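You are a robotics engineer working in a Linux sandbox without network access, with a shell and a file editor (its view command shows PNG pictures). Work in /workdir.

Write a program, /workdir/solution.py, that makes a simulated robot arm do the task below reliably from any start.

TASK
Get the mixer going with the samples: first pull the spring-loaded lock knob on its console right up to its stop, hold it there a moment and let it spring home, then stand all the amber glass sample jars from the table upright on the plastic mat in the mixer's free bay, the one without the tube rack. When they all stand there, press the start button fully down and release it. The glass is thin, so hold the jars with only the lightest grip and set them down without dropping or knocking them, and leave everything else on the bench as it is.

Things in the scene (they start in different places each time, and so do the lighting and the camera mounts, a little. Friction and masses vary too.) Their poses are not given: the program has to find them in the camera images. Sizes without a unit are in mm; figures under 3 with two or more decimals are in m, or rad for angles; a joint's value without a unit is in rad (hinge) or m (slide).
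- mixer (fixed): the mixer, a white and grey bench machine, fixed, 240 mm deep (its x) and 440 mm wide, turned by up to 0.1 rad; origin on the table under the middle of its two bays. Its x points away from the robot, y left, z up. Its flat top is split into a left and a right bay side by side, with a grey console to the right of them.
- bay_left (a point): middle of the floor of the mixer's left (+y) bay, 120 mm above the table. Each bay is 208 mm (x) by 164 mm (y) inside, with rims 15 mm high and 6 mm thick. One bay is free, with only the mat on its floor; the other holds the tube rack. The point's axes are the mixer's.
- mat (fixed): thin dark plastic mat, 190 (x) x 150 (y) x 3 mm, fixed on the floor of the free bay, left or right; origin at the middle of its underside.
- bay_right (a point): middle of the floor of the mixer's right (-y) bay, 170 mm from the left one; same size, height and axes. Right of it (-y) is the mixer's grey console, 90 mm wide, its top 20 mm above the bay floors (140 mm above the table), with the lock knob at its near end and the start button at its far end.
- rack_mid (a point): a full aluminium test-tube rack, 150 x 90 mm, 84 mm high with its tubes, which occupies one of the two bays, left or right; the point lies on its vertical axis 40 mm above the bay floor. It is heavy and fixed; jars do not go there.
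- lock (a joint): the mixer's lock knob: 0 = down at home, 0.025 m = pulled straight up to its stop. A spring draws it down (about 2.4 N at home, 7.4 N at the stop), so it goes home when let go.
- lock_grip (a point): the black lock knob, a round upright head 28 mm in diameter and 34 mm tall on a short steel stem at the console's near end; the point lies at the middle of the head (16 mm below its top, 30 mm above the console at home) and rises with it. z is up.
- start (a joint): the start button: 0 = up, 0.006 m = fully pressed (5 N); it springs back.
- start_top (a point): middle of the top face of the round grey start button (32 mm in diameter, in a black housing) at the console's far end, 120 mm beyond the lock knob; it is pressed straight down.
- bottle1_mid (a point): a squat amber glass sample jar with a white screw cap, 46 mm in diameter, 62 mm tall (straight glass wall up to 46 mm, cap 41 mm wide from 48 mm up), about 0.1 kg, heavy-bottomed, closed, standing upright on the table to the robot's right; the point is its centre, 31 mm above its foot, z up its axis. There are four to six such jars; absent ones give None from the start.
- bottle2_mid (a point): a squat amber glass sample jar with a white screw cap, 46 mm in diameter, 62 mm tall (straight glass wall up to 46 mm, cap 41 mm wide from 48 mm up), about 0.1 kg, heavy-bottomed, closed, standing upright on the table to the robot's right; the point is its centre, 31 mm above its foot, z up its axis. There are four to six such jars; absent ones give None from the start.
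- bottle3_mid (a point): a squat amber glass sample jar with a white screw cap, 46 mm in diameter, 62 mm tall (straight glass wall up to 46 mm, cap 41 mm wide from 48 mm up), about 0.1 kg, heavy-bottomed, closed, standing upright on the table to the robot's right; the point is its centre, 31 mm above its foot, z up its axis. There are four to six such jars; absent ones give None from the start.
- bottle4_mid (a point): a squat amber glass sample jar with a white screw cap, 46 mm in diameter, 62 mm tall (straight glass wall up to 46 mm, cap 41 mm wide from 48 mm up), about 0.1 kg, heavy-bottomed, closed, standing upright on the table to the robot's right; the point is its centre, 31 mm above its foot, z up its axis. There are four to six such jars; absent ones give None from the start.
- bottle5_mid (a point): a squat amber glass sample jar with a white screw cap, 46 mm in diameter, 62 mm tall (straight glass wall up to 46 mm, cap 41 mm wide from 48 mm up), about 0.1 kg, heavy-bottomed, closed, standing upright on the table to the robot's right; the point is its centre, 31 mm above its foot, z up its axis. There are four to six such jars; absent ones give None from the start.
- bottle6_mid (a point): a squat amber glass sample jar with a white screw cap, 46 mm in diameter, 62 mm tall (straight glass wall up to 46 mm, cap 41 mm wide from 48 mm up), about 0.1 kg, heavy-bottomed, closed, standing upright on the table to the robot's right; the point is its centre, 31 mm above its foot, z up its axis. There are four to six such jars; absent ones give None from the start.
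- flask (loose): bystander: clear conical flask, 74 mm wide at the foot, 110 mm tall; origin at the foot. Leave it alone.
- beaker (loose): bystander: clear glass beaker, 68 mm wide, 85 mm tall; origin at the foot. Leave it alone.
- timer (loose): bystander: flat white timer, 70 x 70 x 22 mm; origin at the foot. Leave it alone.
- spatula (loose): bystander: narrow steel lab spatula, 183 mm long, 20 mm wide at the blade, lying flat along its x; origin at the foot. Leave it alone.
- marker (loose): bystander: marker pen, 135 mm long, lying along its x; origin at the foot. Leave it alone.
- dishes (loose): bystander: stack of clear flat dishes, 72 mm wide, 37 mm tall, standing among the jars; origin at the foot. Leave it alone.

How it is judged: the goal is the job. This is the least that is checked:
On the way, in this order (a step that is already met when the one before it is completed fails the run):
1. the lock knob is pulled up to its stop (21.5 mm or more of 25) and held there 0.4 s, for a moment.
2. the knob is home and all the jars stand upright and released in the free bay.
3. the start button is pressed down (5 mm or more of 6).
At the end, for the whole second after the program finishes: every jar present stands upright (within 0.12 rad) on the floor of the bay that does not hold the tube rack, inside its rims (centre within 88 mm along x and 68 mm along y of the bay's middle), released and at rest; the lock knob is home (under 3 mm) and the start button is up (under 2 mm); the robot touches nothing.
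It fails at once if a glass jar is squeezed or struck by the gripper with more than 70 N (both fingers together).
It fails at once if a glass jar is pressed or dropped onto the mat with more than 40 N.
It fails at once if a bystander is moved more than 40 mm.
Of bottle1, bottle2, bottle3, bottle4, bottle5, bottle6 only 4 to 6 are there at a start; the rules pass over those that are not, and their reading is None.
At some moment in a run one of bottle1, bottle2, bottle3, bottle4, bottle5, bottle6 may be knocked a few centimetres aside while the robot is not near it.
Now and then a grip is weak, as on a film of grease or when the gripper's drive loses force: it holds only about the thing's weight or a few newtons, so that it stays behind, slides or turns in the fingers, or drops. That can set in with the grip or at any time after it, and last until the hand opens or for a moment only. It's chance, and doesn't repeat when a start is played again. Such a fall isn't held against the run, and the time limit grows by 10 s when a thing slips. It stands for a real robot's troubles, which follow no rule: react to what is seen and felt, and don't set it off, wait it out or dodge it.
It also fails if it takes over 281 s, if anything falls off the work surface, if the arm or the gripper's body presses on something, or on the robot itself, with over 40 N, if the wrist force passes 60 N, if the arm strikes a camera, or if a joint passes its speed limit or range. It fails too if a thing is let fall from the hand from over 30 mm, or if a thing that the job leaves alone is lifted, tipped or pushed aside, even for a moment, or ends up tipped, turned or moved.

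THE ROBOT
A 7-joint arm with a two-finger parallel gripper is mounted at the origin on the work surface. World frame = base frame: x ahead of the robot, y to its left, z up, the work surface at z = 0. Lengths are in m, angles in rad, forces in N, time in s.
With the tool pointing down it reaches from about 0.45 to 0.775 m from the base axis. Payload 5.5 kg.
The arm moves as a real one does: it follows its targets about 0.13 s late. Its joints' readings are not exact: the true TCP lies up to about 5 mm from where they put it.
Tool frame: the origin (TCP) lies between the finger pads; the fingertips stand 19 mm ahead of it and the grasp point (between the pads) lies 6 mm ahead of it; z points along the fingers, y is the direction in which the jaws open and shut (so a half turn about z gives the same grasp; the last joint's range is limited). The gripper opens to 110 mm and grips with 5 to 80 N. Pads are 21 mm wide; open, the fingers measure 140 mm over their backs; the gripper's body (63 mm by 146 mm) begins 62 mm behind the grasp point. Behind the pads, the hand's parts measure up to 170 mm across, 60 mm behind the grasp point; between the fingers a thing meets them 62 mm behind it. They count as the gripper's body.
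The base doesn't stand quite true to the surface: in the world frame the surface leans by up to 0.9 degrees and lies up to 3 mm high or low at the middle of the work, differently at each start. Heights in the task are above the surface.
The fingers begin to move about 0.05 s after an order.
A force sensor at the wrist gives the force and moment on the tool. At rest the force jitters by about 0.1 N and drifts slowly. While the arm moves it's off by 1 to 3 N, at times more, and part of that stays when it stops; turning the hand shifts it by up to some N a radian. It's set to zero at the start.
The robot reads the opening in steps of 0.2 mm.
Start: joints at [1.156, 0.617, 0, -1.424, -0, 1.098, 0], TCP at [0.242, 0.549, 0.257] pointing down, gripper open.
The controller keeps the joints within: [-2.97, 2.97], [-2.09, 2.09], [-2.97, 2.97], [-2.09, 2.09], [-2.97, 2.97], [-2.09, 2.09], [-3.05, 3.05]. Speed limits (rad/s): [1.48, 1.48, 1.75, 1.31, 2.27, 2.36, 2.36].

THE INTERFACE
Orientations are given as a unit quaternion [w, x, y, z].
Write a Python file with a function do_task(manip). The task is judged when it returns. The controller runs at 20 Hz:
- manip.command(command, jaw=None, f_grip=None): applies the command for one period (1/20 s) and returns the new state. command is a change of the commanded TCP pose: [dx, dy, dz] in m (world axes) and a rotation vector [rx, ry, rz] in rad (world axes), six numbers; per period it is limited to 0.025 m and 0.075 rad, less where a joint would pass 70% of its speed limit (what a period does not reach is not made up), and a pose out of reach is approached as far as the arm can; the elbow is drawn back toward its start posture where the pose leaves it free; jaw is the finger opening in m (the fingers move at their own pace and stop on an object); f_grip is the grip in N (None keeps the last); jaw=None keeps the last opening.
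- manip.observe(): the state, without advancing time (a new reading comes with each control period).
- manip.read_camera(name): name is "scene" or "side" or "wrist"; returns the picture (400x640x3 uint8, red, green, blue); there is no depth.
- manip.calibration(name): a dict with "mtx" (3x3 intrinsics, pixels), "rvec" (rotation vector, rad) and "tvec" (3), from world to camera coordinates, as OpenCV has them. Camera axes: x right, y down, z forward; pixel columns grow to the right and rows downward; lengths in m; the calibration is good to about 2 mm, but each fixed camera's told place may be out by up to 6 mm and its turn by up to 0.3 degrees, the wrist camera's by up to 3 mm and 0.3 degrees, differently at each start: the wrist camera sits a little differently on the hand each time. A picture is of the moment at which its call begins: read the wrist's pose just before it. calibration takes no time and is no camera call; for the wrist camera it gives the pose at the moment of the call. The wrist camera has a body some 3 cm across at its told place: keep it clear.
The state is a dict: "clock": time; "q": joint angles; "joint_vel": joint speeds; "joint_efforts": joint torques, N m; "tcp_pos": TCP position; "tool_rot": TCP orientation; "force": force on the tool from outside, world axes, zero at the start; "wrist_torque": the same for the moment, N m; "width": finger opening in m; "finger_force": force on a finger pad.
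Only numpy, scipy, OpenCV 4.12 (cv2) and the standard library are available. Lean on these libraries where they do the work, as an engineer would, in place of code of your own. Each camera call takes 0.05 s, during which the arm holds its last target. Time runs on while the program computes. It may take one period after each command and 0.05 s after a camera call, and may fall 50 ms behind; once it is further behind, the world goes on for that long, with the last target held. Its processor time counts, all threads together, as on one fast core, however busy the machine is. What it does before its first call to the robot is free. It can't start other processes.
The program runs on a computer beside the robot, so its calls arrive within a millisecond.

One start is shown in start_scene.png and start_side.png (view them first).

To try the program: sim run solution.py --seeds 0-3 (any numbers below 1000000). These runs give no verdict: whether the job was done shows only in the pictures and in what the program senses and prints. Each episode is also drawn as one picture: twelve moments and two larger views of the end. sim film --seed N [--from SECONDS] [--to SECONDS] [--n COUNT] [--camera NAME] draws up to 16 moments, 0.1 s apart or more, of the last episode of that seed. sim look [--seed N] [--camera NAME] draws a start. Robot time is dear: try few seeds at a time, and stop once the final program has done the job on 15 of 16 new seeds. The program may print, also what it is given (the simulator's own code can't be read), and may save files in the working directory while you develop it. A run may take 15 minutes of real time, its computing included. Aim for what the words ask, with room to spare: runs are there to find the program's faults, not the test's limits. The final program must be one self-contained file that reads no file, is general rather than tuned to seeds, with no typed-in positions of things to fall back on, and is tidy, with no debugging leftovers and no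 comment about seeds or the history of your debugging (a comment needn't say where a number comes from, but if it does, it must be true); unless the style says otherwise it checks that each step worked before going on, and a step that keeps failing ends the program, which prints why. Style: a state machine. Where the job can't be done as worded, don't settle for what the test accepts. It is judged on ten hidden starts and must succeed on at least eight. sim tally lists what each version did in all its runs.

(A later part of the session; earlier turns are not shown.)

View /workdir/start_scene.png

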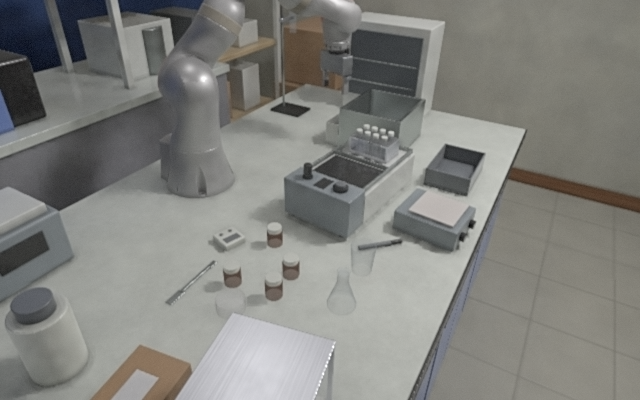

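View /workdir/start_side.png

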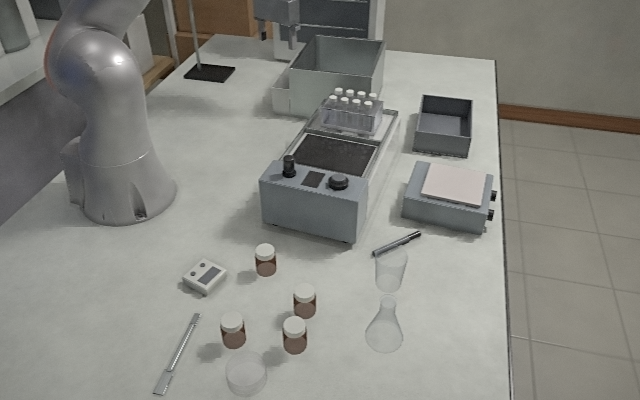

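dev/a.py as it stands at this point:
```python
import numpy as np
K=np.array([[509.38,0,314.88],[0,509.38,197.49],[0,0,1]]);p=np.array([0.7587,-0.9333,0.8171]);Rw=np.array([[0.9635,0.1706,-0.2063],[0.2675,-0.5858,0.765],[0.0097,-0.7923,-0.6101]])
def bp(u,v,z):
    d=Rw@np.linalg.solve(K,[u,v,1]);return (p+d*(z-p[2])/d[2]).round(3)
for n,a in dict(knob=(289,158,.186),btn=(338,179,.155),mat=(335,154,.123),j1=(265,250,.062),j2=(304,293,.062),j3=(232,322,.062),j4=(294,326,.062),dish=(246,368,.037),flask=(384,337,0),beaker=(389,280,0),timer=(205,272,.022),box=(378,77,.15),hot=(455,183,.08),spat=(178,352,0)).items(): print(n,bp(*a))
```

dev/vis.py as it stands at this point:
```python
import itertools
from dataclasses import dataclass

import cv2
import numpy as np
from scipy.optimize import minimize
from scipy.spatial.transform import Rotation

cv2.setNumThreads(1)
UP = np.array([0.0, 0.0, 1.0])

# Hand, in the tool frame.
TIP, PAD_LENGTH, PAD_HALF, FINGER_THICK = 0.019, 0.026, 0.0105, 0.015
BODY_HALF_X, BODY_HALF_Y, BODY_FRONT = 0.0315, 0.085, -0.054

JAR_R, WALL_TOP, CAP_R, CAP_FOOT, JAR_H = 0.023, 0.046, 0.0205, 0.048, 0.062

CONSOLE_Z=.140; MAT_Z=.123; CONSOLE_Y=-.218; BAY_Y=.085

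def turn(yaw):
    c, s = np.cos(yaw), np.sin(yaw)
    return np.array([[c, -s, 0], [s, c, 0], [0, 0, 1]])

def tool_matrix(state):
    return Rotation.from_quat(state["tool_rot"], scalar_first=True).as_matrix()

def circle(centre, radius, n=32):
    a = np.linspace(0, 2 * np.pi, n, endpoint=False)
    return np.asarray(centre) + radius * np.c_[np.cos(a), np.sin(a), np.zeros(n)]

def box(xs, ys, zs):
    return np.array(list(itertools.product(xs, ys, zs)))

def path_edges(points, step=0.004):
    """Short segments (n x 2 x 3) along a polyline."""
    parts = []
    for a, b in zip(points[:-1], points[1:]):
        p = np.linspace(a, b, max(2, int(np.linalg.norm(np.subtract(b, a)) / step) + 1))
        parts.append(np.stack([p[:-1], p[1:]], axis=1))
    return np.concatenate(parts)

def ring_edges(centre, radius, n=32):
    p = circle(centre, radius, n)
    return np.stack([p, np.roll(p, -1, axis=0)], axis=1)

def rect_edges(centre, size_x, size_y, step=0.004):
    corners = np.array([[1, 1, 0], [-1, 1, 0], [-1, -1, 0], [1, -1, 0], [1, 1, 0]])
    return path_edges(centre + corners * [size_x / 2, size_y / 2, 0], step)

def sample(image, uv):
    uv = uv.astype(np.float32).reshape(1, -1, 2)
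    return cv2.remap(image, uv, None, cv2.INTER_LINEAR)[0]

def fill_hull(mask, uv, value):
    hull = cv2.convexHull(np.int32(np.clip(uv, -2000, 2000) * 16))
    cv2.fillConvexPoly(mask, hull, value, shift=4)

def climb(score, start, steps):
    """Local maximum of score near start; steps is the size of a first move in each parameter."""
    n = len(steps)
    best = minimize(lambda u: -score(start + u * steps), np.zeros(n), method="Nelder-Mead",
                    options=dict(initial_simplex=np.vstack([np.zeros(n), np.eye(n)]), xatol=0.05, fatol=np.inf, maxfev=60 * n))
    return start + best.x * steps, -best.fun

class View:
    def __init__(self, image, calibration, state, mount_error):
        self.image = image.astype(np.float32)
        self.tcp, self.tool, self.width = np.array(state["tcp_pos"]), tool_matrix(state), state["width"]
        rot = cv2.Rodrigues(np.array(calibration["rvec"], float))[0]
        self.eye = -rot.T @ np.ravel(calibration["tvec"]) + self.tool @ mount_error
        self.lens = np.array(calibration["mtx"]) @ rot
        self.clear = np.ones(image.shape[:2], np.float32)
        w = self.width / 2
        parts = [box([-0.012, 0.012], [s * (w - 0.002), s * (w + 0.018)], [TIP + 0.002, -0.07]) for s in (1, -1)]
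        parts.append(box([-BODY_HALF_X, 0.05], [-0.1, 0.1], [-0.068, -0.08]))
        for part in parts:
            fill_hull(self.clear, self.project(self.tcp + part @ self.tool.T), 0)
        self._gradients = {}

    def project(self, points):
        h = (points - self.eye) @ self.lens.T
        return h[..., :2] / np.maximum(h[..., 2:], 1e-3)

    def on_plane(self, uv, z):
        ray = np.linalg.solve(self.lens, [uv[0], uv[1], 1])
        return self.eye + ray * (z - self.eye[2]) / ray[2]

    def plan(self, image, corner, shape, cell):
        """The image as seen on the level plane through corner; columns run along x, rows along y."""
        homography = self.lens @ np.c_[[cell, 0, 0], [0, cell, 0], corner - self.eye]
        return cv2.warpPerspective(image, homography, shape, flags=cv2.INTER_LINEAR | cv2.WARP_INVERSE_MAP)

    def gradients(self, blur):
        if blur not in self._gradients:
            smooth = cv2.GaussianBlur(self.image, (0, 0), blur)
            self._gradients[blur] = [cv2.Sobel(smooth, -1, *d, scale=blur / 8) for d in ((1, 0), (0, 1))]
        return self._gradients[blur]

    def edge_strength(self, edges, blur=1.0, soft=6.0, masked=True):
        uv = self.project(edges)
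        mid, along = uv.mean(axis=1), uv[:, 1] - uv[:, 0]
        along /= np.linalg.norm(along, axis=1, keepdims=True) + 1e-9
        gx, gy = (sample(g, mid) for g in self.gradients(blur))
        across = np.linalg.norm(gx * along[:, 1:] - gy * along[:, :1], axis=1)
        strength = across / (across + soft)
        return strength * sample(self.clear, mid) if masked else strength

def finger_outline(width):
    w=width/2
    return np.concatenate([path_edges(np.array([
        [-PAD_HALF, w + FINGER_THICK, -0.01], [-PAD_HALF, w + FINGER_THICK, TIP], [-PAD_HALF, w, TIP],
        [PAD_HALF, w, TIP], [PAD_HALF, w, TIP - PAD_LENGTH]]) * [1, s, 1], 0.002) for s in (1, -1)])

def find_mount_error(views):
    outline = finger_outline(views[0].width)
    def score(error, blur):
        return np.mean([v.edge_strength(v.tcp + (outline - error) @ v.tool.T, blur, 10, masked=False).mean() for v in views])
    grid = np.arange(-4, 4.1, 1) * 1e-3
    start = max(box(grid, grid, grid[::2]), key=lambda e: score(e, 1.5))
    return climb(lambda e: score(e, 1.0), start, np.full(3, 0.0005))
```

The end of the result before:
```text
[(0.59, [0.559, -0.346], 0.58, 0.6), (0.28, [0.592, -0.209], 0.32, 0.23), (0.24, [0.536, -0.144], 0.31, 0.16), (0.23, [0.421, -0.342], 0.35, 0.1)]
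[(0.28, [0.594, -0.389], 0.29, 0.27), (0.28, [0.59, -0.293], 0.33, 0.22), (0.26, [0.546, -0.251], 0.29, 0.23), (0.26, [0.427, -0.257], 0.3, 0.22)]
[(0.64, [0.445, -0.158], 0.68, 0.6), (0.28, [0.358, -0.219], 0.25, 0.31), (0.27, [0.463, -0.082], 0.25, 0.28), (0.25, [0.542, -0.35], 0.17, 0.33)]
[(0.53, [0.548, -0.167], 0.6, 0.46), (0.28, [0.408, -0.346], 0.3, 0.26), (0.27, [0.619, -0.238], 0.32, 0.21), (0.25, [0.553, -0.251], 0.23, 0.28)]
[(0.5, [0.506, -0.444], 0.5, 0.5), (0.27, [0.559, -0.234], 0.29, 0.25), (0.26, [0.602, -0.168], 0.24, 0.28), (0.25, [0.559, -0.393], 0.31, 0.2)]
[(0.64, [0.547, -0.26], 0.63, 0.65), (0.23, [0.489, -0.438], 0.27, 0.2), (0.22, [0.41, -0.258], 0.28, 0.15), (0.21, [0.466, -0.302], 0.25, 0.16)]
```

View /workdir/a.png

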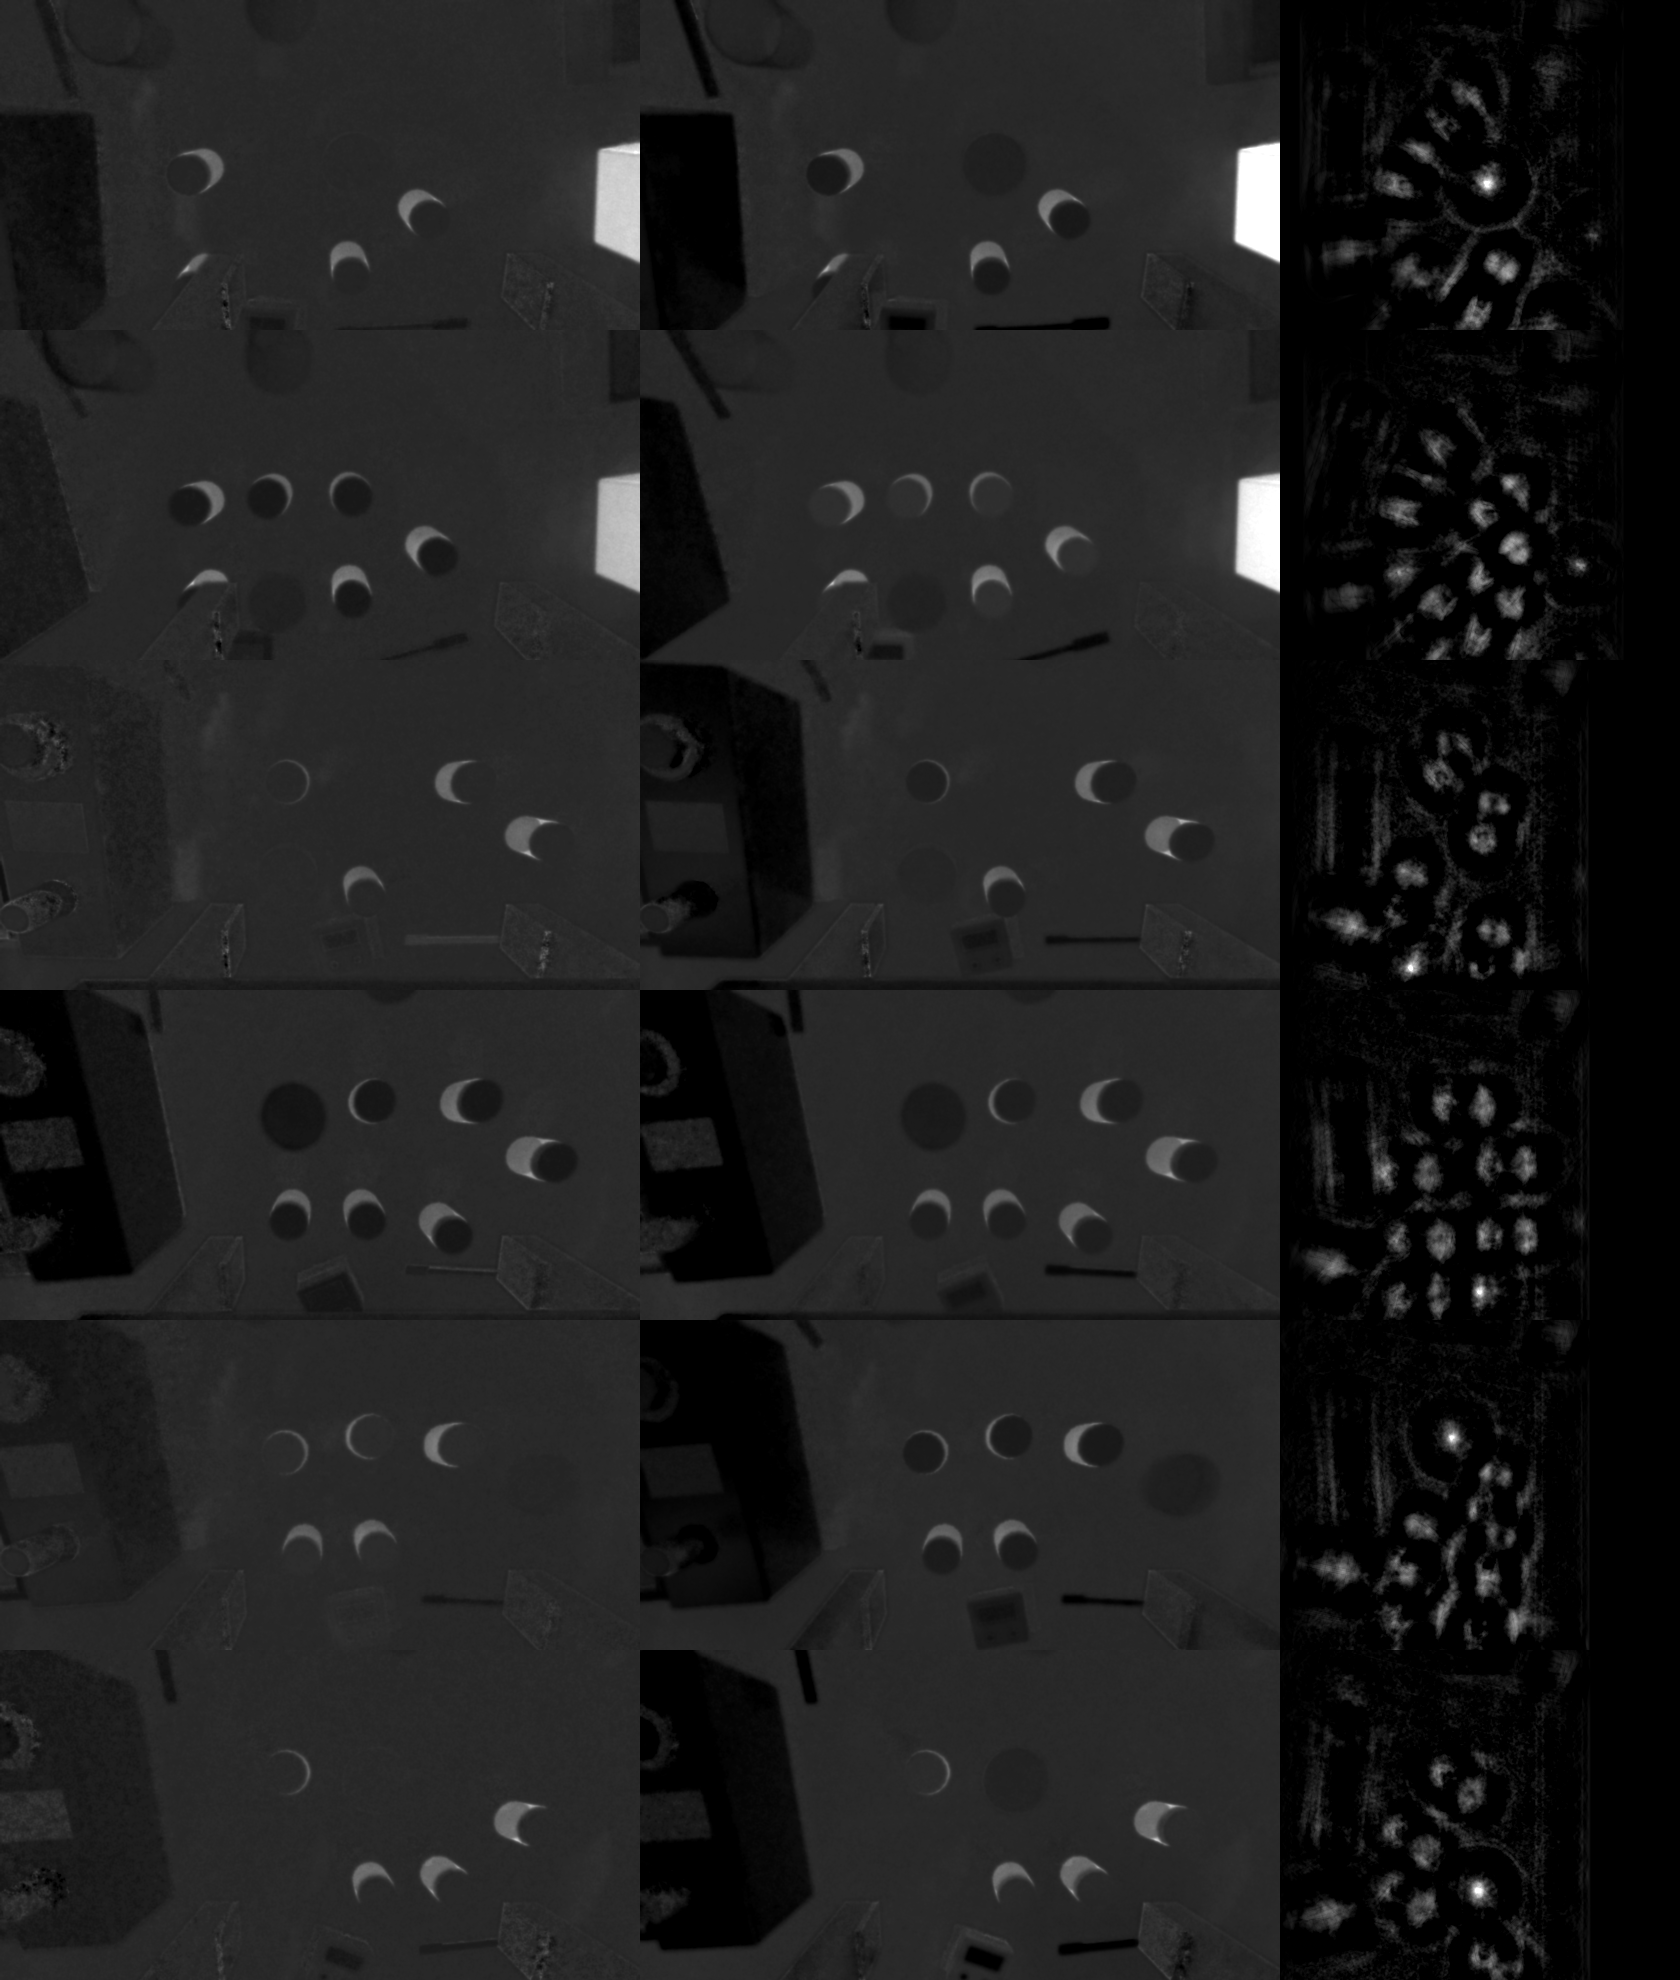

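```bash
cd /workdir; cat > solution.py <<'E'
"""Pull the mixer's lock knob, stand the sample jars in its free bay and press start.

The program is a state machine (class Job). It finds everything with the wrist camera, by fitting
the known shapes to the pictures, and feels every contact with the wrist force sensor.
Lengths are in m, angles in rad, forces in N.
"""
import itertools
from collections import Counter
from dataclasses import dataclass

import cv2
import numpy as np
from scipy.optimize import minimize
from scipy.spatial.transform import Rotation

cv2.setNumThreads(1)

PERIOD = 0.05
UP = np.array([0.0, 0.0, 1.0])

# The hand, in the tool frame.
TIP, GRASP_POINT = 0.019, 0.006
PAD_LENGTH, PAD_HALF, FINGER_THICK = 0.026, 0.0105, 0.015
FULL_OPEN = 0.110
HAND_PARTS = [((-0.032, -0.085, -0.30), (0.032, 0.085, -0.054)),     # body
              ((-0.088, 0.0, -0.30), (-0.040, 0.045, -0.098)),       # camera
              ((-0.060, -0.060, -0.30), (0.060, 0.060, -0.140))]     # wrist

# The jars and the other glassware.
JAR_R, WALL_TOP, CAP_R, CAP_FOOT, JAR_H = 0.023, 0.046, 0.0205, 0.048, 0.062
FEWEST_JARS = 4
GLASS_R, DISHES_H, BEAKER_H, FLASK_H, FLASK_NECK_R = 0.036, 0.037, 0.085, 0.110, 0.020

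# The mixer, measured from the middle of its console's top.
CONSOLE_H = 0.140
BAY_Y = (0.133, 0.303)
MAT_Z, RIM_Z, RACK_TOP = -0.017, -0.005, 0.064
KNOB_TOP = np.array([-0.060, 0.0, 0.046])
BUTTON_TOP = np.array([0.060, 0.0, 0.021])
KNOB_D, KNOB_TRAVEL, BUTTON_TRAVEL = 0.028, 0.025, 0.006

# How the job is done.
JAR_GRIP, KNOB_GRIP = 5.0, 25.0
JAR_OPENING = 0.062
WALL_HOLD, CAP_HOLD = 0.027, 0.050       # height of the fingertips above a standing jar's foot
KNOB_STOP_FORCE, BUTTON_STOP_FORCE = 12.0, 10.0
SLOTS = [(x, y) for x in (-0.062, 0.0, 0.062) for y in (0.041, -0.041)]
MAX_FAILURES = 4

# Where the hand goes to look ahead of the robot and to its right.
FRONT_LOOKOUT = np.array([0.52, 0.08, 0.40])
RIGHT_LOOKOUTS = np.array([[0.49, -0.13, 0.32], [0.49, -0.40, 0.32]])
FAR_LOOKOUTS = np.array([[0.64, -0.34, 0.32], [0.64, -0.16, 0.32]])


class Abort(Exception):
    """The job cannot go on."""


# ---------------------------------------------------------------- geometry

def turn(yaw):
    c, s = np.cos(yaw), np.sin(yaw)
    return np.array([[c, -s, 0], [s, c, 0], [0, 0, 1]])


def hand_down(yaw, tilt=0.0):
    """Tool axes pointing down, camera towards yaw; a positive tilt leans the hand that way too."""
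    return turn(yaw) @ Rotation.from_euler("y", np.pi + tilt).as_matrix()


def tool_axes(state):
    return Rotation.from_quat(state["tool_rot"], scalar_first=True).as_matrix()


def at_height(point, z):
    return np.array([point[0], point[1], z])


def flat_distance(a, b):
    return np.linalg.norm((a - b)[..., :2], axis=-1)


def lattice(xs, ys, zs):
    return np.array(list(itertools.product(xs, ys, zs)))


def circle(centre, radius, n=32):
    a = np.linspace(0, 2 * np.pi, n, endpoint=False)
    return np.asarray(centre) + radius * np.c_[np.cos(a), np.sin(a), np.zeros(n)]


def cylinder(foot, radius, height):
    return np.concatenate([circle(foot + UP * z, radius) for z in np.linspace(0, height, 7)])


def path_edges(points, step):
    """Short segments (n x 2 x 3) along a polyline."""
    parts = []
    for a, b in zip(points[:-1], points[1:]):
        p = np.linspace(a, b, int(np.linalg.norm(b - a) / step) + 2)
        parts.append(np.stack([p[:-1], p[1:]], axis=1))
    return np.concatenate(parts)


def ring_edges(centre, radius, n=48):
    p = circle(centre, radius, n)
    return np.stack([p, np.roll(p, -1, axis=0)], axis=1)


def rect_edges(centre, size_x, size_y, step=0.004):
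    corners = np.array([[1, 1, 0], [-1, 1, 0], [-1, -1, 0], [1, -1, 0], [1, 1, 0]])
    return path_edges(centre + corners * [size_x / 2, size_y / 2, 0], step)


def clearance(tcp, axes, opening, obstacles):
    """Least distance from the hand to the obstacle points, negative where they overlap."""
    local = (obstacles - tcp) @ axes
    inner, outer = opening / 2, opening / 2 + FINGER_THICK
    fingers = [((-PAD_HALF, a, -0.06), (PAD_HALF, b, TIP)) for a, b in ((inner, outer), (-outer, -inner))]
    gaps = []
    for low, high in fingers + HAND_PARTS:
        out = np.maximum(low - local, local - high)
        gaps.append((np.linalg.norm(np.maximum(out, 0), axis=1) + np.minimum(out.max(axis=1), 0)).min())
    return min(gaps)


def climb(score, start, steps):
    """Local maximum of score near start, and its value; steps are the sizes of the first moves."""
    n, steps = len(steps), np.asarray(steps)
    options = dict(initial_simplex=np.vstack([np.zeros(n), np.eye(n)]), xatol=0.06, fatol=np.inf, maxfev=60 * n)
    best = minimize(lambda u: -score(start + u * steps), np.zeros(n), method="Nelder-Mead", options=options)
    return start + best.x * steps, -best.fun


# ---------------------------------------------------------------- pictures

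def sample(image, uv):
    return cv2.remap(image, uv.astype(np.float32).reshape(1, -1, 2), None, cv2.INTER_LINEAR)[0]


def fill_hull(mask, uv, value):
    cv2.fillConvexPoly(mask, cv2.convexHull(np.int32(np.clip(uv, -2000, 2000) * 16)), value, shift=4)


class View:
    """A wrist picture with the camera's pose."""

    def __init__(self, image, calibration, state, mount_error):
        self.image = image.astype(np.float32)
        self.tcp, self.axes, self.width = np.array(state["tcp_pos"]), tool_axes(state), state["width"]
        rot = cv2.Rodrigues(np.array(calibration["rvec"], float))[0]
        self.eye = -rot.T @ np.ravel(calibration["tvec"]) + self.axes @ mount_error
        self.lens = np.array(calibration["mtx"]) @ rot
        self._gradients = {}
        self.clear = np.ones(image.shape[:2], np.float32)      # 0 where the hand hides the scene
        half = self.width / 2
        parts = [lattice([-0.012, 0.012], [s * (half - 0.001), s * (half + 0.017)], [TIP + 0.002, -0.07])
                 for s in (1, -1)] + [lattice([-0.032, 0.05], [-0.1, 0.1], [-0.068, -0.08])]
        for part in parts:
            fill_hull(self.clear, self.project(self.tcp + part @ self.axes.T), 0)

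    def project(self, points):
        h = (points - self.eye) @ self.lens.T
        return h[..., :2] / np.maximum(h[..., 2:], 1e-3)

    def on_level(self, uv, z):
        ray = np.linalg.solve(self.lens, [uv[0], uv[1], 1])
        return self.eye + ray * (z - self.eye[2]) / ray[2]

    def gradients(self, blur):
        if blur not in self._gradients:
            smooth = cv2.GaussianBlur(self.image, (0, 0), blur)
            self._gradients[blur] = [cv2.Sobel(smooth, -1, *d, scale=blur / 8) for d in ((1, 0), (0, 1))]
        return self._gradients[blur]

    def edge_strength(self, edges, blur=1.0, masked=True):
        """How well the picture shows the given segments, from 0 to 1."""
        uv = self.project(edges)
        mid, along = uv.mean(axis=1), uv[:, 1] - uv[:, 0]
        along /= np.linalg.norm(along, axis=1, keepdims=True) + 1e-9
        gx, gy = (sample(g, mid) for g in self.gradients(blur))
        across = np.linalg.norm(gx * along[:, 1:] - gy * along[:, :1], axis=1)
        return np.mean(across / (across + 8) * (sample(self.clear, mid) if masked else 1))

    def edge_field(self, corner, shape, cell, soft):
        """Edge directions (as doubled angles) on the level through corner; columns run along x."""
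        homography = self.lens @ np.c_[[cell, 0, 0], [0, cell, 0], corner - self.eye]
        plan, clear = (cv2.warpPerspective(im, homography, shape, flags=cv2.INTER_LINEAR | cv2.WARP_INVERSE_MAP)
                       for im in (self.image, self.clear))
        plan = cv2.GaussianBlur(plan, (0, 0), 1.0)
        gx, gy = (cv2.Sobel(plan, -1, *d, scale=1 / 8) for d in ((1, 0), (0, 1)))
        xx, yy, xy = (gx * gx).sum(2), (gy * gy).sum(2), (gx * gy).sum(2)
        size = np.sqrt(xx + yy) + 1e-6
        weight = cv2.erode(clear, np.ones((5, 5))) / (size * (size + soft))
        return np.dstack([(xx - yy) * weight, 2 * xy * weight])

    def amber(self):
        """+1 where the picture shows amber glass, -1 where it does not, 0 where the hand hides it."""
        log = np.log(cv2.GaussianBlur(self.image, (0, 0), 0.8) + 8)
        red = log[..., :1] - log[..., 1:]
        bright = (self.clear > 0) & (log[..., 1] > np.median(log[..., 1]))
        red = (red - np.median(red[bright][::7], axis=0)).min(axis=2)
        return np.clip((red - 0.045) / 0.025, -1, 1) * self.clear


def match_edges(field, edges, cell):
    """Map of how well the segments, centred on each cell in turn, follow an edge field."""
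    half = int(np.abs(edges[..., :2]).max() / cell) + 2
    kernel = np.zeros((2 * half + 1, 2 * half + 1, 2), np.float32)
    along = edges[:, 1] - edges[:, 0]
    angle = 2 * np.arctan2(along[:, 1], along[:, 0])
    col, row = (np.int32(np.round(edges.mean(axis=1)[:, :2] / cell)) + half).T
    np.add.at(kernel, (row, col), -np.c_[np.cos(angle), np.sin(angle)] / len(edges))
    return sum(cv2.filter2D(field[..., k], -1, kernel[..., k], borderType=cv2.BORDER_CONSTANT) for k in (0, 1))


def find_mount_error(views):
    """The camera's offset from its told place (tool frame), from where it sees the open fingers."""
    inner, outer = views[0].width / 2, views[0].width / 2 + FINGER_THICK
    finger = np.array([[-PAD_HALF, outer, -0.01], [-PAD_HALF, outer, TIP], [-PAD_HALF, inner, TIP],
                       [PAD_HALF, inner, TIP], [PAD_HALF, inner, TIP - PAD_LENGTH]])
    outline = np.concatenate([path_edges(finger * [1, s, 1], 0.002) for s in (1, -1)])

    def score(error, blur):
        return sum(v.edge_strength(v.tcp + (outline - error) @ v.axes.T, blur, masked=False) for v in views)

    span = np.linspace(-0.004, 0.004, 9)
    start = max(lattice(span, span, span[::2]), key=lambda error: score(error, 1.5))
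    return climb(lambda error: score(error, 1.0), start, [0.0005] * 3)[0]


# ---------------------------------------------------------------- the mixer

CONSOLE_EDGES = np.concatenate([
    rect_edges(np.zeros(3), 0.238, 0.089),
    rect_edges(UP * 0.002, 0.040, 0.060, 0.002),      # display
    ring_edges(BUTTON_TOP, 0.0153),
    ring_edges(KNOB_TOP, 0.012)])


@dataclass
class Mixer:
    origin: np.ndarray
    yaw: float
    free_y: float = BAY_Y[0]

    @property
    def rack_y(self):
        return sum(BAY_Y) - self.free_y

    @property
    def mat(self):
        return self.world([0, self.free_y, MAT_Z])

    def world(self, local):
        return self.origin + np.asarray(local) @ turn(self.yaw).T

    def local(self, point):
        return (point - self.origin) @ turn(self.yaw)

    def from_mat(self, point):
        return self.local(point) - [0, self.free_y, MAT_Z]

    def level_under(self, point):
        """Height of whatever a jar at this place would rest on."""
        x, y, _ = self.local(point)
        if abs(x) > 0.12 or not -0.045 < y < BAY_Y[1] + 0.09:
            level = -CONSOLE_H
        elif y < 0.045:
            level = 0.0
        elif abs(x) < 0.075 and abs(y - self.rack_y) < 0.045:
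            level = RACK_TOP
        else:
            level = MAT_Z
        return self.origin[2] + level

    def levels(self):
        return self.origin[2] + np.array([-CONSOLE_H, MAT_Z, 0.0, RACK_TOP])

    def points(self):
        """Points on the parts that the hand has to keep clear of."""
        along = np.linspace(-1, 1, 25)
        parts = [lattice(0.12 * along, 0.045 * along[::3], [0]),
                 lattice(0.12 * along, [-0.045], np.linspace(-CONSOLE_H, 0, 12)),
                 lattice(0.075 * along[::2], self.rack_y + 0.045 * along[::3], [RACK_TOP, 0.04, 0.02]),
                 cylinder(KNOB_TOP * [1, 1, 0], KNOB_D / 2, KNOB_TOP[2]),
                 cylinder(BUTTON_TOP * [1, 1, 0], 0.024, BUTTON_TOP[2])]
        parts += [rect_edges(np.array([0, y, RIM_Z]), 0.208, 0.164, 0.008)[:, 0] for y in BAY_Y]
        return self.world(np.concatenate(parts))


def spot_mixer(view):
    """The mixer's rough pose and its free bay, from a picture of its whole top."""
    cell, corner = 0.002, at_height(view.tcp - [0.30, 0.45, 0], CONSOLE_H)
    field = view.edge_field(corner, (300, 450), cell, 6.0)
    outline = np.concatenate([rect_edges(np.zeros(3), 0.24, 0.09, cell), rect_edges(np.zeros(3), 0.04, 0.06, cell),
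                              ring_edges(BUTTON_TOP, 0.024, 64)]
                             + [rect_edges(np.array([0, y, 0]), 0.214, 0.17) for y in BAY_Y])
    peaks = [(cv2.minMaxLoc(match_edges(field, outline @ turn(yaw).T, cell)), yaw)
             for yaw in np.linspace(-0.12, 0.12, 13)]
    (_, _, _, where), yaw = max(peaks, key=lambda peak: peak[0][1])
    mixer = Mixer(corner + np.r_[where, 0] * cell, yaw)

    def clutter(y):
        patch = mixer.world(lattice(np.linspace(-0.06, 0.06, 60), y + np.linspace(-0.04, 0.04, 40), [MAT_Z]))
        return sum(np.abs(sample(g, view.project(patch))).mean() for g in view.gradients(1.5))

    mixer.free_y = min(BAY_Y, key=clutter)
    return mixer


def refine_mixer(mixer, views):
    """The mixer's pose fitted to the edges of its console, and the quality of that fit."""
    pose = np.r_[mixer.origin, mixer.yaw]
    for blur in (3.0, 2.0, 1.0):
        def score(p):
            return np.mean([v.edge_strength(p[:3] + CONSOLE_EDGES @ turn(p[3]).T, blur) for v in views])
        pose, quality = climb(score, pose, [0.001, 0.001, 0.003, 0.01])
    return Mixer(pose[:3], pose[3], mixer.free_y), quality


# ---------------------------------------------------------------- jars and glassware

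JAR_WALL = np.concatenate([circle(UP * z, JAR_R, 24) for z in (0, WALL_TOP)]) - UP * WALL_TOP / 2
JAR_CAP = np.concatenate([circle(UP * z, CAP_R, 24) for z in (CAP_FOOT, JAR_H)]) - UP * WALL_TOP / 2


@dataclass
class Jar:
    centre: np.ndarray          # middle of the glass wall
    heading: float = None       # None if it stands, else the direction in which its cap lies

    @property
    def standing(self):
        return self.heading is None

    @property
    def axes(self):
        return np.eye(3) if self.standing else turn(self.heading) @ np.array([[0, 0, 1], [0, 1, 0], [-1, 0, 0]])

    @property
    def bottom(self):
        return self.centre - UP * JAR_R

    def points(self):
        return self.centre + cylinder(-UP * WALL_TOP / 2, JAR_R, JAR_H) @ self.axes.T

    def glass_pixels(self, view):
        """A window of the picture, and the mask of the jar's visible glass in it."""
        axes = self.axes
        wall, cap = (view.project(self.centre + part @ axes.T) for part in (JAR_WALL, JAR_CAP))
        size = view.clear.shape[::-1]
        low, high = np.int32(np.clip([wall.min(axis=0) - 1, wall.max(axis=0) + 2], 0, size))
        mask = np.zeros((high - low)[::-1], np.uint8)
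        if mask.size:
            cap_in_front = (view.eye - self.centre) @ axes[:, 2] > WALL_TOP / 2
            fill_hull(mask, wall - low, 1)
            if cap_in_front:
                fill_hull(mask, cap - low, 0)
        return np.s_[low[1]:high[1], low[0]:high[0]], mask


def amber_fit(jar, views, ambers):
    """Amber pixels less others where the jar's glass should show, and the number of those pixels."""
    gain = area = 0.0
    for view, amber in zip(views, ambers):
        window, mask = jar.glass_pixels(view)
        gain += (amber[window] * mask).sum()
        area += (view.clear[window] * mask).sum()
    return gain, area


def refine_jar(jar, views, ambers):
    """The jar moved to where it fits the amber best; its height only if there are several views."""
    pose = np.r_[jar.centre, jar.heading or 0.0]
    free = np.array([True, True, len(views) > 1, not jar.standing])

    def moved(values):
        pose[free] = values
        return Jar(pose[:3].copy(), None if jar.standing else pose[3])

    for scale in (1.0, 0.4):
        steps = scale * np.array([0.005, 0.005, 0.004, 0.25])[free]
        jar = moved(climb(lambda values: amber_fit(moved(values), views, ambers)[0], pose[free], steps)[0])
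    return jar


def find_jars(views, mixer):
    """All the jars in the views: each amber patch, largest first, is explained by a jar if it can be."""
    ambers = [view.amber() for view in views]
    patches = []
    for view, amber in zip(views, ambers):
        mask = cv2.morphologyEx(np.uint8(amber > 0), cv2.MORPH_OPEN, np.ones((3, 3)))
        count, labels, stats, _ = cv2.connectedComponentsWithStats(mask)
        patches += [(view, amber, np.nonzero(labels == k)) for k in range(1, count)
                    if stats[k, cv2.CC_STAT_AREA] > 60]
    jars = []
    for view, amber, (rows, cols) in sorted(patches, key=lambda patch: -len(patch[2][0])):
        for _ in range(3):
            left = np.flatnonzero(amber[rows, cols] > 0)
            if len(left) < max(60, 0.2 * len(rows)):
                break
            seeds = [view.on_level((cols[k], rows[k]), level + JAR_R)
                     for k in left[np.linspace(0, len(left) - 1, 11).astype(int)[1:-1]] for level in mixer.levels()]
            jar = best_jar([s for s in seeds if abs(mixer.level_under(s) + JAR_R - s[2]) < 1e-6], views, ambers)
            if jar is None or any(np.linalg.norm(jar.centre - other.centre) < 1.6 * JAR_R for other in jars):
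                break
            jars.append(jar)
            for each_view, each_amber in zip(views, ambers):
                window, mask = jar.glass_pixels(each_view)
                if mask.size:
                    each_amber[window][cv2.dilate(mask, np.ones((5, 5))) > 0] = 0
    return jars


def best_jar(seeds, views, ambers):
    """The standing or lying jar near the seeds that fits the amber best, None if none fits."""
    def gain(jar):
        return amber_fit(jar, views, ambers)[0]

    if not seeds:
        return None
    standing = refine_jar(max((Jar(s) for s in seeds), key=gain), views, ambers)
    headings = np.linspace(0, 2 * np.pi, 8, endpoint=False)
    lying = refine_jar(max((Jar(s, h) for s in seeds + [standing.centre] for h in headings), key=gain), views, ambers)
    jar = max(standing, lying, key=gain)
    fit, area = amber_fit(jar, views, ambers)
    return jar if fit > max(60, 0.4 * area) else None


def find_glassware(views, table):
    """Obstacle points on the clear dishes, beaker and flask, which show as faint rings."""
    cell, shape, corner = 0.0015, (400, 440), at_height(views[0].tcp - [0.2, 0.53, 0], table)
    ring = ring_edges(np.zeros(3), GLASS_R - 0.0005, 128)

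    def ring_map(z):
        maps = [match_edges(view.edge_field(corner + UP * z, shape, cell, 2.0), ring, cell) for view in views]
        return np.sort(maps, axis=0)[-2:].mean(axis=0)

    feet, rims = ring_map(0.0), ring_map(DISHES_H)
    where = cv2.minMaxLoc(feet + rims)[3]
    print("dishes", corner + np.r_[where, 0] * cell, feet[where[::-1]], rims[where[::-1]])
    points = [cylinder(corner + np.r_[where, 0] * cell, GLASS_R, DISHES_H)]
    for _ in range(2):
        cv2.circle(feet, where, int(2 * GLASS_R / cell), 0, -1)
        _, score, _, where = cv2.minMaxLoc(feet)
        foot = corner + np.r_[where, 0] * cell
        print("glass", foot, score)
        points += [cylinder(foot, GLASS_R, BEAKER_H), cylinder(foot, FLASK_NECK_R, FLASK_H)]
    return np.concatenate(points)


# ---------------------------------------------------------------- the arm

class Arm:
    """Smooth, force-guarded moves of the hand."""

    def __init__(self, manip):
        self.manip = manip
        self.state = manip.observe()
        self.pos, self.axes = self.tcp, tool_axes(self.state)      # the commanded pose
        self.mount_error = np.zeros(3)

    @property
    def tcp(self):
        return np.array(self.state["tcp_pos"])

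    @property
    def width(self):
        return self.state["width"]

    @property
    def force(self):
        return np.array(self.state["force"])

    def step(self, shift=(0, 0, 0), twist=(0, 0, 0), **gripper):
        self.state = self.manip.command(np.r_[shift, twist], **gripper)
        self.pos = self.pos + shift
        self.axes = Rotation.from_rotvec(twist).as_matrix() @ self.axes

    def wait(self, seconds):
        """Holds still; returns the mean force meanwhile."""
        forces = []
        for _ in range(round(seconds / PERIOD)):
            self.step()
            forces.append(self.force)
        return np.mean(forces, axis=0)

    def settle(self):
        """Waits, touching nothing, until the arm is at rest."""
        for _ in range(30):
            self.step()
            if np.abs(self.state["joint_vel"]).max() < 0.008:
                break
        self.pos, self.axes = self.tcp, tool_axes(self.state)

    def glide(self, pos, axes=None, speed=0.25, bump=15.0, alarm=lambda: False):
        """Moves in a straight line. Stops and returns False on a bump or an alarm."""
        shift = pos - self.pos
        twist = np.zeros(3) if axes is None else Rotation.from_matrix(axes @ self.axes.T).as_rotvec()
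        length = np.linalg.norm(shift)
        seconds = max(length / speed, np.linalg.norm(twist) / 0.75, np.sqrt(3 * length), 0.2)
        progress = (1 - np.cos(np.linspace(0, np.pi, int(seconds / PERIOD) + 2))) / 2
        rest = self.force
        for part in np.r_[np.diff(progress), 0, 0]:
            self.step(shift * part, twist * part)
            if np.linalg.norm(self.force - rest) > bump or alarm():
                self.step(self.tcp - self.pos)
                return False
        return True

    def go(self, pos, axes=None, speed=0.25):
        """Moves through free space and comes to rest."""
        for _ in range(2):
            if not self.glide(pos, axes, speed):
                raise Abort(f"the hand met something at {self.tcp.round(3)}")
            self.settle()
            if np.linalg.norm(self.tcp - pos) < 0.001:
                break

    def feel(self, direction, distance, speed, threshold, rest=None):
        """Creeps until the force against the move passes threshold; False if it never does."""
        rest = self.force if rest is None else rest
        for _ in range(int(distance / (speed * PERIOD)) + 1):
            self.step(direction * speed * PERIOD)
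            if (rest - self.force) @ direction > threshold:
                return True
        return False

    def jaws(self, opening, grip=None):
        """Moves the fingers and waits until they stop."""
        self.step(jaw=opening, f_grip=grip)
        widths = []
        while len(widths) < 60 and (len(widths) < 4 or np.ptp(widths[-3:]) > 0.0003):
            self.step()
            widths.append(self.width)

    def shot(self):
        state, calibration = self.manip.observe(), self.manip.calibration("wrist")
        return self.manip.read_camera("wrist"), calibration, state

    def view(self):
        return View(*self.shot(), self.mount_error)


# ---------------------------------------------------------------- the job

@dataclass
class Grasp:
    jar: Jar
    offset: np.ndarray          # from the jar's centre to the TCP
    axes: np.ndarray
    opening: float
    room: float = 0.0

    @property
    def tcp(self):
        return self.jar.centre + self.offset


class Job:
    """Each state is a method that returns the next state, or None at the end."""

    def __init__(self, manip):
        self.arm = Arm(manip)
        self.failures = Counter()
        self.mixer = None
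        self.glassware = None
        self.jar_count = 0
        self.table_jars = []
        self.bay_jars = []
        self.grasp = None
        self.held_width = 0.0

    def run(self):
        state = self.find_mixer
        try:
            while state:
                print(f"{self.arm.state['clock']:6.1f} s  {state.__name__}")
                state = state()
            print("Done.")
        except Abort as reason:
            print(f"Stopped in {state.__name__}: {reason}.")

    def retry(self, state, reason):
        self.failures[reason] += 1
        if self.failures[reason] >= MAX_FAILURES:
            raise Abort(f"{reason}, {MAX_FAILURES} times")
        print(f"          {reason}")
        return state

    # ---- helpers

    @property
    def cruise(self):
        """TCP height at which a jar clears everything on the way, even if it hangs by its cap."""
        highest = KNOB_TOP[2] if self.mixer.free_y < self.mixer.rack_y else RACK_TOP
        return self.mixer.origin[2] + highest + JAR_H + TIP + 0.005

    def travel(self, pos, axes):
        """Goes up, across and down to a pose."""
        arm = self.arm
        if arm.pos[2] < self.cruise - 0.002:
            arm.go(at_height(arm.pos, self.cruise))
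        arm.go(at_height(pos, max(pos[2], self.cruise)), axes, speed=0.3)
        if pos[2] < self.cruise:
            arm.go(pos)

    def look_from(self, lookouts):
        views = []
        for lookout in lookouts:
            self.travel(lookout, hand_down(0))
            views.append(self.arm.view())
        return views

    def obstacles(self, but=None):
        jars = [jar.points() for jar in self.table_jars + self.bay_jars if jar is not but]
        return np.concatenate([self.mixer.points(), self.glassware] + jars)

    def slipping(self):
        return self.arm.width < self.held_width - 0.002

    def empty_handed(self):
        return self.arm.width < 2 * CAP_R - 0.008

    # ---- the mixer and its lock

    def find_mixer(self):
        arm = self.arm
        arm.jaws(FULL_OPEN)
        arm.go(at_height(arm.pos, FRONT_LOOKOUT[2]))
        arm.go(FRONT_LOOKOUT, hand_down(0), speed=0.3)
        shots = [arm.shot()]
        rough = spot_mixer(View(*shots[0], arm.mount_error))
        for y in (0.08, -0.10):
            arm.go(rough.world([-0.035, y, 0.16]))
            shots.append(arm.shot())
        arm.mount_error = find_mount_error([View(*shot, np.zeros(3)) for shot in shots])
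        self.mixer, quality = refine_mixer(rough, [View(*shot, arm.mount_error) for shot in shots])
        print(self.mixer, quality, arm.mount_error)
        if quality < 0.4:
            return self.retry(self.find_mixer, "the mixer's console was not recognised")
        return self.pull_lock

    def pull_lock(self):
        arm = self.arm
        top = self.mixer.world(KNOB_TOP)
        arm.step(jaw=KNOB_D + 0.024)
        self.travel(top + UP * (TIP + 0.015), hand_down(self.mixer.yaw))
        gripped = arm.glide(top - UP * (PAD_LENGTH - TIP), speed=0.05, bump=8.0)
        held = False
        if gripped:
            rest = arm.wait(0.4)
            arm.jaws(0.0, KNOB_GRIP)
            gripped = abs(arm.width - KNOB_D) < 0.004
        if gripped:
            start = arm.tcp[2]
            at_stop = (arm.feel(UP, KNOB_TRAVEL - 0.004, 0.02, KNOB_STOP_FORCE, rest)
                       or arm.feel(UP, 0.012, 0.004, KNOB_STOP_FORCE, rest))
            pull = min((rest - arm.wait(0.1))[2] for _ in range(10))
            print("knob", at_stop, pull, arm.tcp[2] - start, arm.width)
            held = at_stop and pull > 0.75 * KNOB_STOP_FORCE and arm.tcp[2] - start > KNOB_TRAVEL - 0.003
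        arm.jaws(KNOB_D + 0.024)
        arm.settle()
        if not held:
            return self.retry(self.pull_lock, "the lock knob was not held at its stop")
        return self.check_lock

    def check_lock(self):
        """Sees that the knob has sprung home."""
        self.arm.step(jaw=FULL_OPEN)
        view, = self.look_from([self.mixer.world([-0.07, -0.06, 0.14])])

        def seen(lift):
            return view.edge_strength(ring_edges(self.mixer.world(KNOB_TOP + UP * lift), 0.012))

        print([round(float(seen(h)), 2) for h in np.linspace(-0.005, KNOB_TRAVEL, 13)])
        return self.first_survey

    # ---- looking for jars

    def first_survey(self):
        views = self.look_from(np.r_[RIGHT_LOOKOUTS, FAR_LOOKOUTS])
        self.table_jars = [jar for jar in find_jars(views, self.mixer) if self.within_reach(jar)]
        self.jar_count = len(self.table_jars)
        if self.jar_count < FEWEST_JARS:
            return self.retry(self.first_survey, "too few jars were seen")
        self.glassware = find_glassware(views, np.median([jar.bottom[2] for jar in self.table_jars]))
        return self.choose

    @staticmethod
    def within_reach(jar):
        return 0.40 < flat_distance(jar.centre, np.zeros(3)) < 0.78

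    def survey(self):
        self.arm.step(jaw=FULL_OPEN)
        mat = self.mixer.mat
        views = self.look_from([mat + [-0.045, y, 0.20] for y in (0.07, -0.11)]) + self.look_from(RIGHT_LOOKOUTS)
        jars = [jar for jar in find_jars(views, self.mixer) if self.within_reach(jar)]
        self.bay_jars = [jar for jar in jars if self.is_home(jar)]
        self.table_jars = [jar for jar in jars if not self.is_home(jar)]
        return self.choose

    def is_home(self, jar):
        x, y, z = np.abs(self.mixer.from_mat(jar.bottom))
        return jar.standing and x < 0.078 and y < 0.058 and z < 0.012

    def choose(self):
        for jar in self.table_jars + self.bay_jars:
            print("   ", jar.bottom.round(4), jar.heading, self.mixer.from_mat(jar.bottom).round(4))
        if not self.table_jars:
            return self.press_start
        grasps = [self.plan_grasp(jar) for jar in self.table_jars if jar.standing]
        if not grasps:
            raise Abort("lying")
        self.grasp = max(grasps, key=lambda g: min(g.room, 0.008) - 0.002 * flat_distance(g.tcp, self.mixer.mat))
        return self.pick

    def plan_grasp(self, jar):
        obstacles = self.obstacles(but=jar)
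        obstacles = obstacles[flat_distance(obstacles, jar.centre) < 0.16]
        obstacles = np.r_[obstacles, [UP * -1]]
        for hold, opening in ((WALL_HOLD, JAR_OPENING), (CAP_HOLD, 2 * CAP_R + 0.012)):
            options = []
            for yaw in np.radians(np.arange(-90, 91, 15)):
                grasp = Grasp(jar, UP * (hold + TIP - JAR_R), hand_down(yaw), opening)
                grasp.room = clearance(grasp.tcp, grasp.axes, opening, obstacles)
                options.append((min(grasp.room, 0.02) - 0.001 * abs(yaw), grasp))
            best = max(options, key=lambda option: option[0])[1]
            if best.room > 0.005:
                break
        return best

    # ---- moving a jar

    def pick(self):
        arm, grasp = self.arm, self.grasp
        arm.step(jaw=FULL_OPEN * 0.7)
        self.travel(at_height(grasp.tcp, grasp.jar.bottom[2] + JAR_H + TIP + 0.045), grasp.axes)
        arm.step(jaw=grasp.opening)
        view = arm.view()
        amber = view.amber()
        jar = refine_jar(grasp.jar, [view], [amber])
        fit, area = amber_fit(jar, [view], [amber])
        print("pick", grasp.room, (jar.centre - grasp.jar.centre).round(4), fit, area)
        if fit < 0.4 * area or flat_distance(jar.centre, grasp.jar.centre) > 0.008:
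            return self.retry(self.survey, "a jar was no longer where it had been seen")
        grasp.jar = jar
        arm.go(at_height(grasp.tcp, jar.bottom[2] + JAR_H + TIP + 0.008))
        if not arm.glide(grasp.tcp, speed=0.04, bump=5.0):
            return self.retry(self.survey, "the fingers met something beside a jar")
        arm.settle()
        arm.jaws(0.0, JAR_GRIP)
        self.held_width = arm.width
        print("grip", arm.width, arm.state["finger_force"])
        if not 2 * CAP_R - 0.003 < arm.width < 2 * JAR_R + 0.003:
            arm.jaws(grasp.opening)
            return self.retry(self.survey, "the fingers did not close on a jar")
        return self.carry

    def carry(self):
        arm = self.arm
        slot = self.free_slot()
        if not (arm.glide(at_height(arm.pos, self.cruise), speed=0.15, alarm=self.empty_handed)
                and arm.glide(at_height(slot, self.cruise), hand_down(self.mixer.yaw), speed=0.18, alarm=self.empty_handed)):
            arm.settle()
            return self.retry(self.survey, "a jar slipped from the fingers")
        arm.settle()
        arm.view()
        return self.place

    def free_slot(self):
        for x, y in SLOTS:
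            slot = self.mixer.world([x, self.mixer.free_y + y, MAT_Z])
            if all(flat_distance(jar.centre, slot) > 0.052 for jar in self.bay_jars):
                return slot
        raise Abort("no room")

    def place(self):
        arm = self.arm
        mat = self.mixer.mat[2]
        arm.go(at_height(arm.pos, mat + JAR_H + TIP), speed=0.12)
        rest = arm.wait(0.15)
        down = arm.feel(-UP, JAR_H - WALL_HOLD + 0.010, 0.015, 2.5, rest)
        print("place", down, arm.tcp[2] - TIP - mat, arm.force - rest, arm.width)
        arm.step(arm.tcp - arm.pos)
        arm.jaws(JAR_OPENING - 0.003)
        arm.settle()
        return self.survey

    # ---- the start button

    def press_start(self):
        arm = self.arm
        top = self.mixer.world(BUTTON_TOP)
        arm.step(jaw=0.0, f_grip=KNOB_GRIP)
        self.travel(top + UP * (TIP + 0.008), hand_down(self.mixer.yaw))
        rest = arm.wait(0.3)
        touched = arm.feel(-UP, 0.016, 0.006, 0.8, rest)
        start = arm.tcp[2]
        at_stop = touched and arm.feel(-UP, BUTTON_TRAVEL + 0.005, 0.004, BUTTON_STOP_FORCE, rest)
        push = (arm.wait(0.4) - rest)[2]
        depth = start - arm.tcp[2]
        print("button", start - TIP - top[2], at_stop, push, depth)
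        arm.feel(UP, 0.012, 0.02, np.inf)
        arm.settle()
        arm.go(at_height(arm.pos, self.cruise))
        if not at_stop:
            return self.retry(self.press_start, "the start button did not go fully down")
        return None


def do_task(manip):
    Job(manip).run()
E
cat > dev/wrap.txt <<'E'

import pickle as _pk, time as _t, os as _os
class _Rec:
    def __init__(s,m): s.m=m; s.log=[]; s.shots=[]
    def command(s,c,**k):
        st=s.m.command(c,**k); s.log.append(np.r_[st['clock'],st['tcp_pos'],st['force'],st['width'],st['finger_force'],st['q'],st['wrist_torque']]); return st
    def observe(s): return s.m.observe()
    def calibration(s,n): return s.m.calibration(n)
    def read_camera(s,n):
        st=s.m.observe(); c=s.m.calibration(n); im=s.m.read_camera(n); s.shots.append((im,c,st)); return im
def do_task(manip):
    r=_Rec(manip); j=globals().get('TestJob',Job)(r)
    try: j.run()
    finally:
        n='data/r_%d.pkl'%(_t.time()*100%1e8); print(n)
        _pk.dump(dict(log=np.array(r.log),shots=r.shots,mixer=(j.mixer.origin,j.mixer.yaw,j.mixer.free_y),mount=j.arm.mount_error),open(n,'wb'))
E
cat > dev/run.sh <<'E'
#!/bin/bash
cd /workdir; cat solution.py $2 dev/wrap.txt > dev/rec.py; sim run dev/rec.py --seeds $1
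E
chmod +x dev/run.sh
cat > dev/t3.py <<'E'
import sys;sys.path.insert(0,'.')
from solution import *
import pickle,glob,time
np.set_printoptions(precision=4,suppress=True,linewidth=150)
for f in sorted(glob.glob('data/p2*')):
    o=[(im,c,s) for n,s,c,im in pickle.load(open(f,'rb')) if n=='wrist']
    t=time.process_time()
    r=spot_mixer(View(*o[0],np.zeros(3)));e=find_mount_error([View(*x,np.zeros(3)) for x in o[:3]])
    vs=[View(*x,e) for x in o]
    m,q=refine_mixer(r,vs[:3]);print(m,q,time.process_time()-t);t=time.process_time()
    for j in find_jars(vs[3:5],m): print(j.bottom,j.heading,amber_fit(j,vs[3:5],[v.amber() for v in vs[3:5]]))
    print(time.process_time()-t)
E
python3 dev/t3.py
```

```text
Mixer(origin=array([0.5211, 0.0209, 0.1394]), yaw=np.float64(-0.034401754025159326), free_y=0.303) 0.6934204215890859 1.697736767
[ 0.5507 -0.5066  0.2695] 4.869240662787962 (np.float32(12951.43), np.float32(14005.0))
[ 0.4902 -0.4463 -0.0032] None (np.float32(855.2207), np.float32(1496.0))
1.8752340040000002
Mixer(origin=array([0.5337, 0.0212, 0.1413]), yaw=np.float64(0.09664704669815757), free_y=0.133) 0.6680513151827002 1.2350514180000003
[ 0.5517 -0.5079  0.2737] 4.867624685279023 (np.float32(12876.107), np.float32(13474.0))
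[ 0.5036 -0.4412  0.0079] None (np.float32(743.70874), np.float32(1545.0))
[ 0.4387 -0.1623  0.006 ] None (np.float32(872.4579), np.float32(1629.0))
[ 0.4395 -0.2474  0.0095] None (np.float32(621.0525), np.float32(1413.0))
[ 0.4229 -0.3425  0.0093] None (np.float32(586.72473), np.float32(1456.0))
1.8924822920000004
Mixer(origin=array([0.5369, 0.0236, 0.1382]), yaw=np.float64(0.08335165173823031), free_y=0.303) 0.6430499499883503 1.1080206730000004
[ 0.5528 -0.5059  0.2718] 4.884913147100695 (np.float32(12900.625), np.float32(13620.0))
[ 0.545  -0.1595  0.0028] None (np.float32(711.69727), np.float32(1417.0))
[ 0.4334 -0.1754  0.001 ] None (np.float32(663.86285), np.float32(1566.0))
[ 0.4391 -0.2594  0.0033] None (np.float32(597.8572), np.float32(1345.0))
1.6689276510000006
Mixer(origin=array([0.5245, 0.0321, 0.1397]), yaw=np.float64(0.06606259452517134), free_y=0.303) 0.693627309490827 1.0460710539999987
[ 0.5501 -0.5144  0.246 ] 3.3173003049497543 (np.float32(13500.11), np.float32(13879.0))
[ 0.5562 -0.1641  0.002 ] None (np.float32(869.54767), np.float32(1416.0))
[ 0.4997 -0.4289  0.0048] None (np.float32(888.4188), np.float32(1461.0))
[ 0.4325 -0.3447  0.0044] None (np.float32(910.4331), np.float32(1412.0))
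[ 0.425  -0.2609  0.0048] None (np.float32(897.1206), np.float32(1387.0))
1.2979107580000004
```

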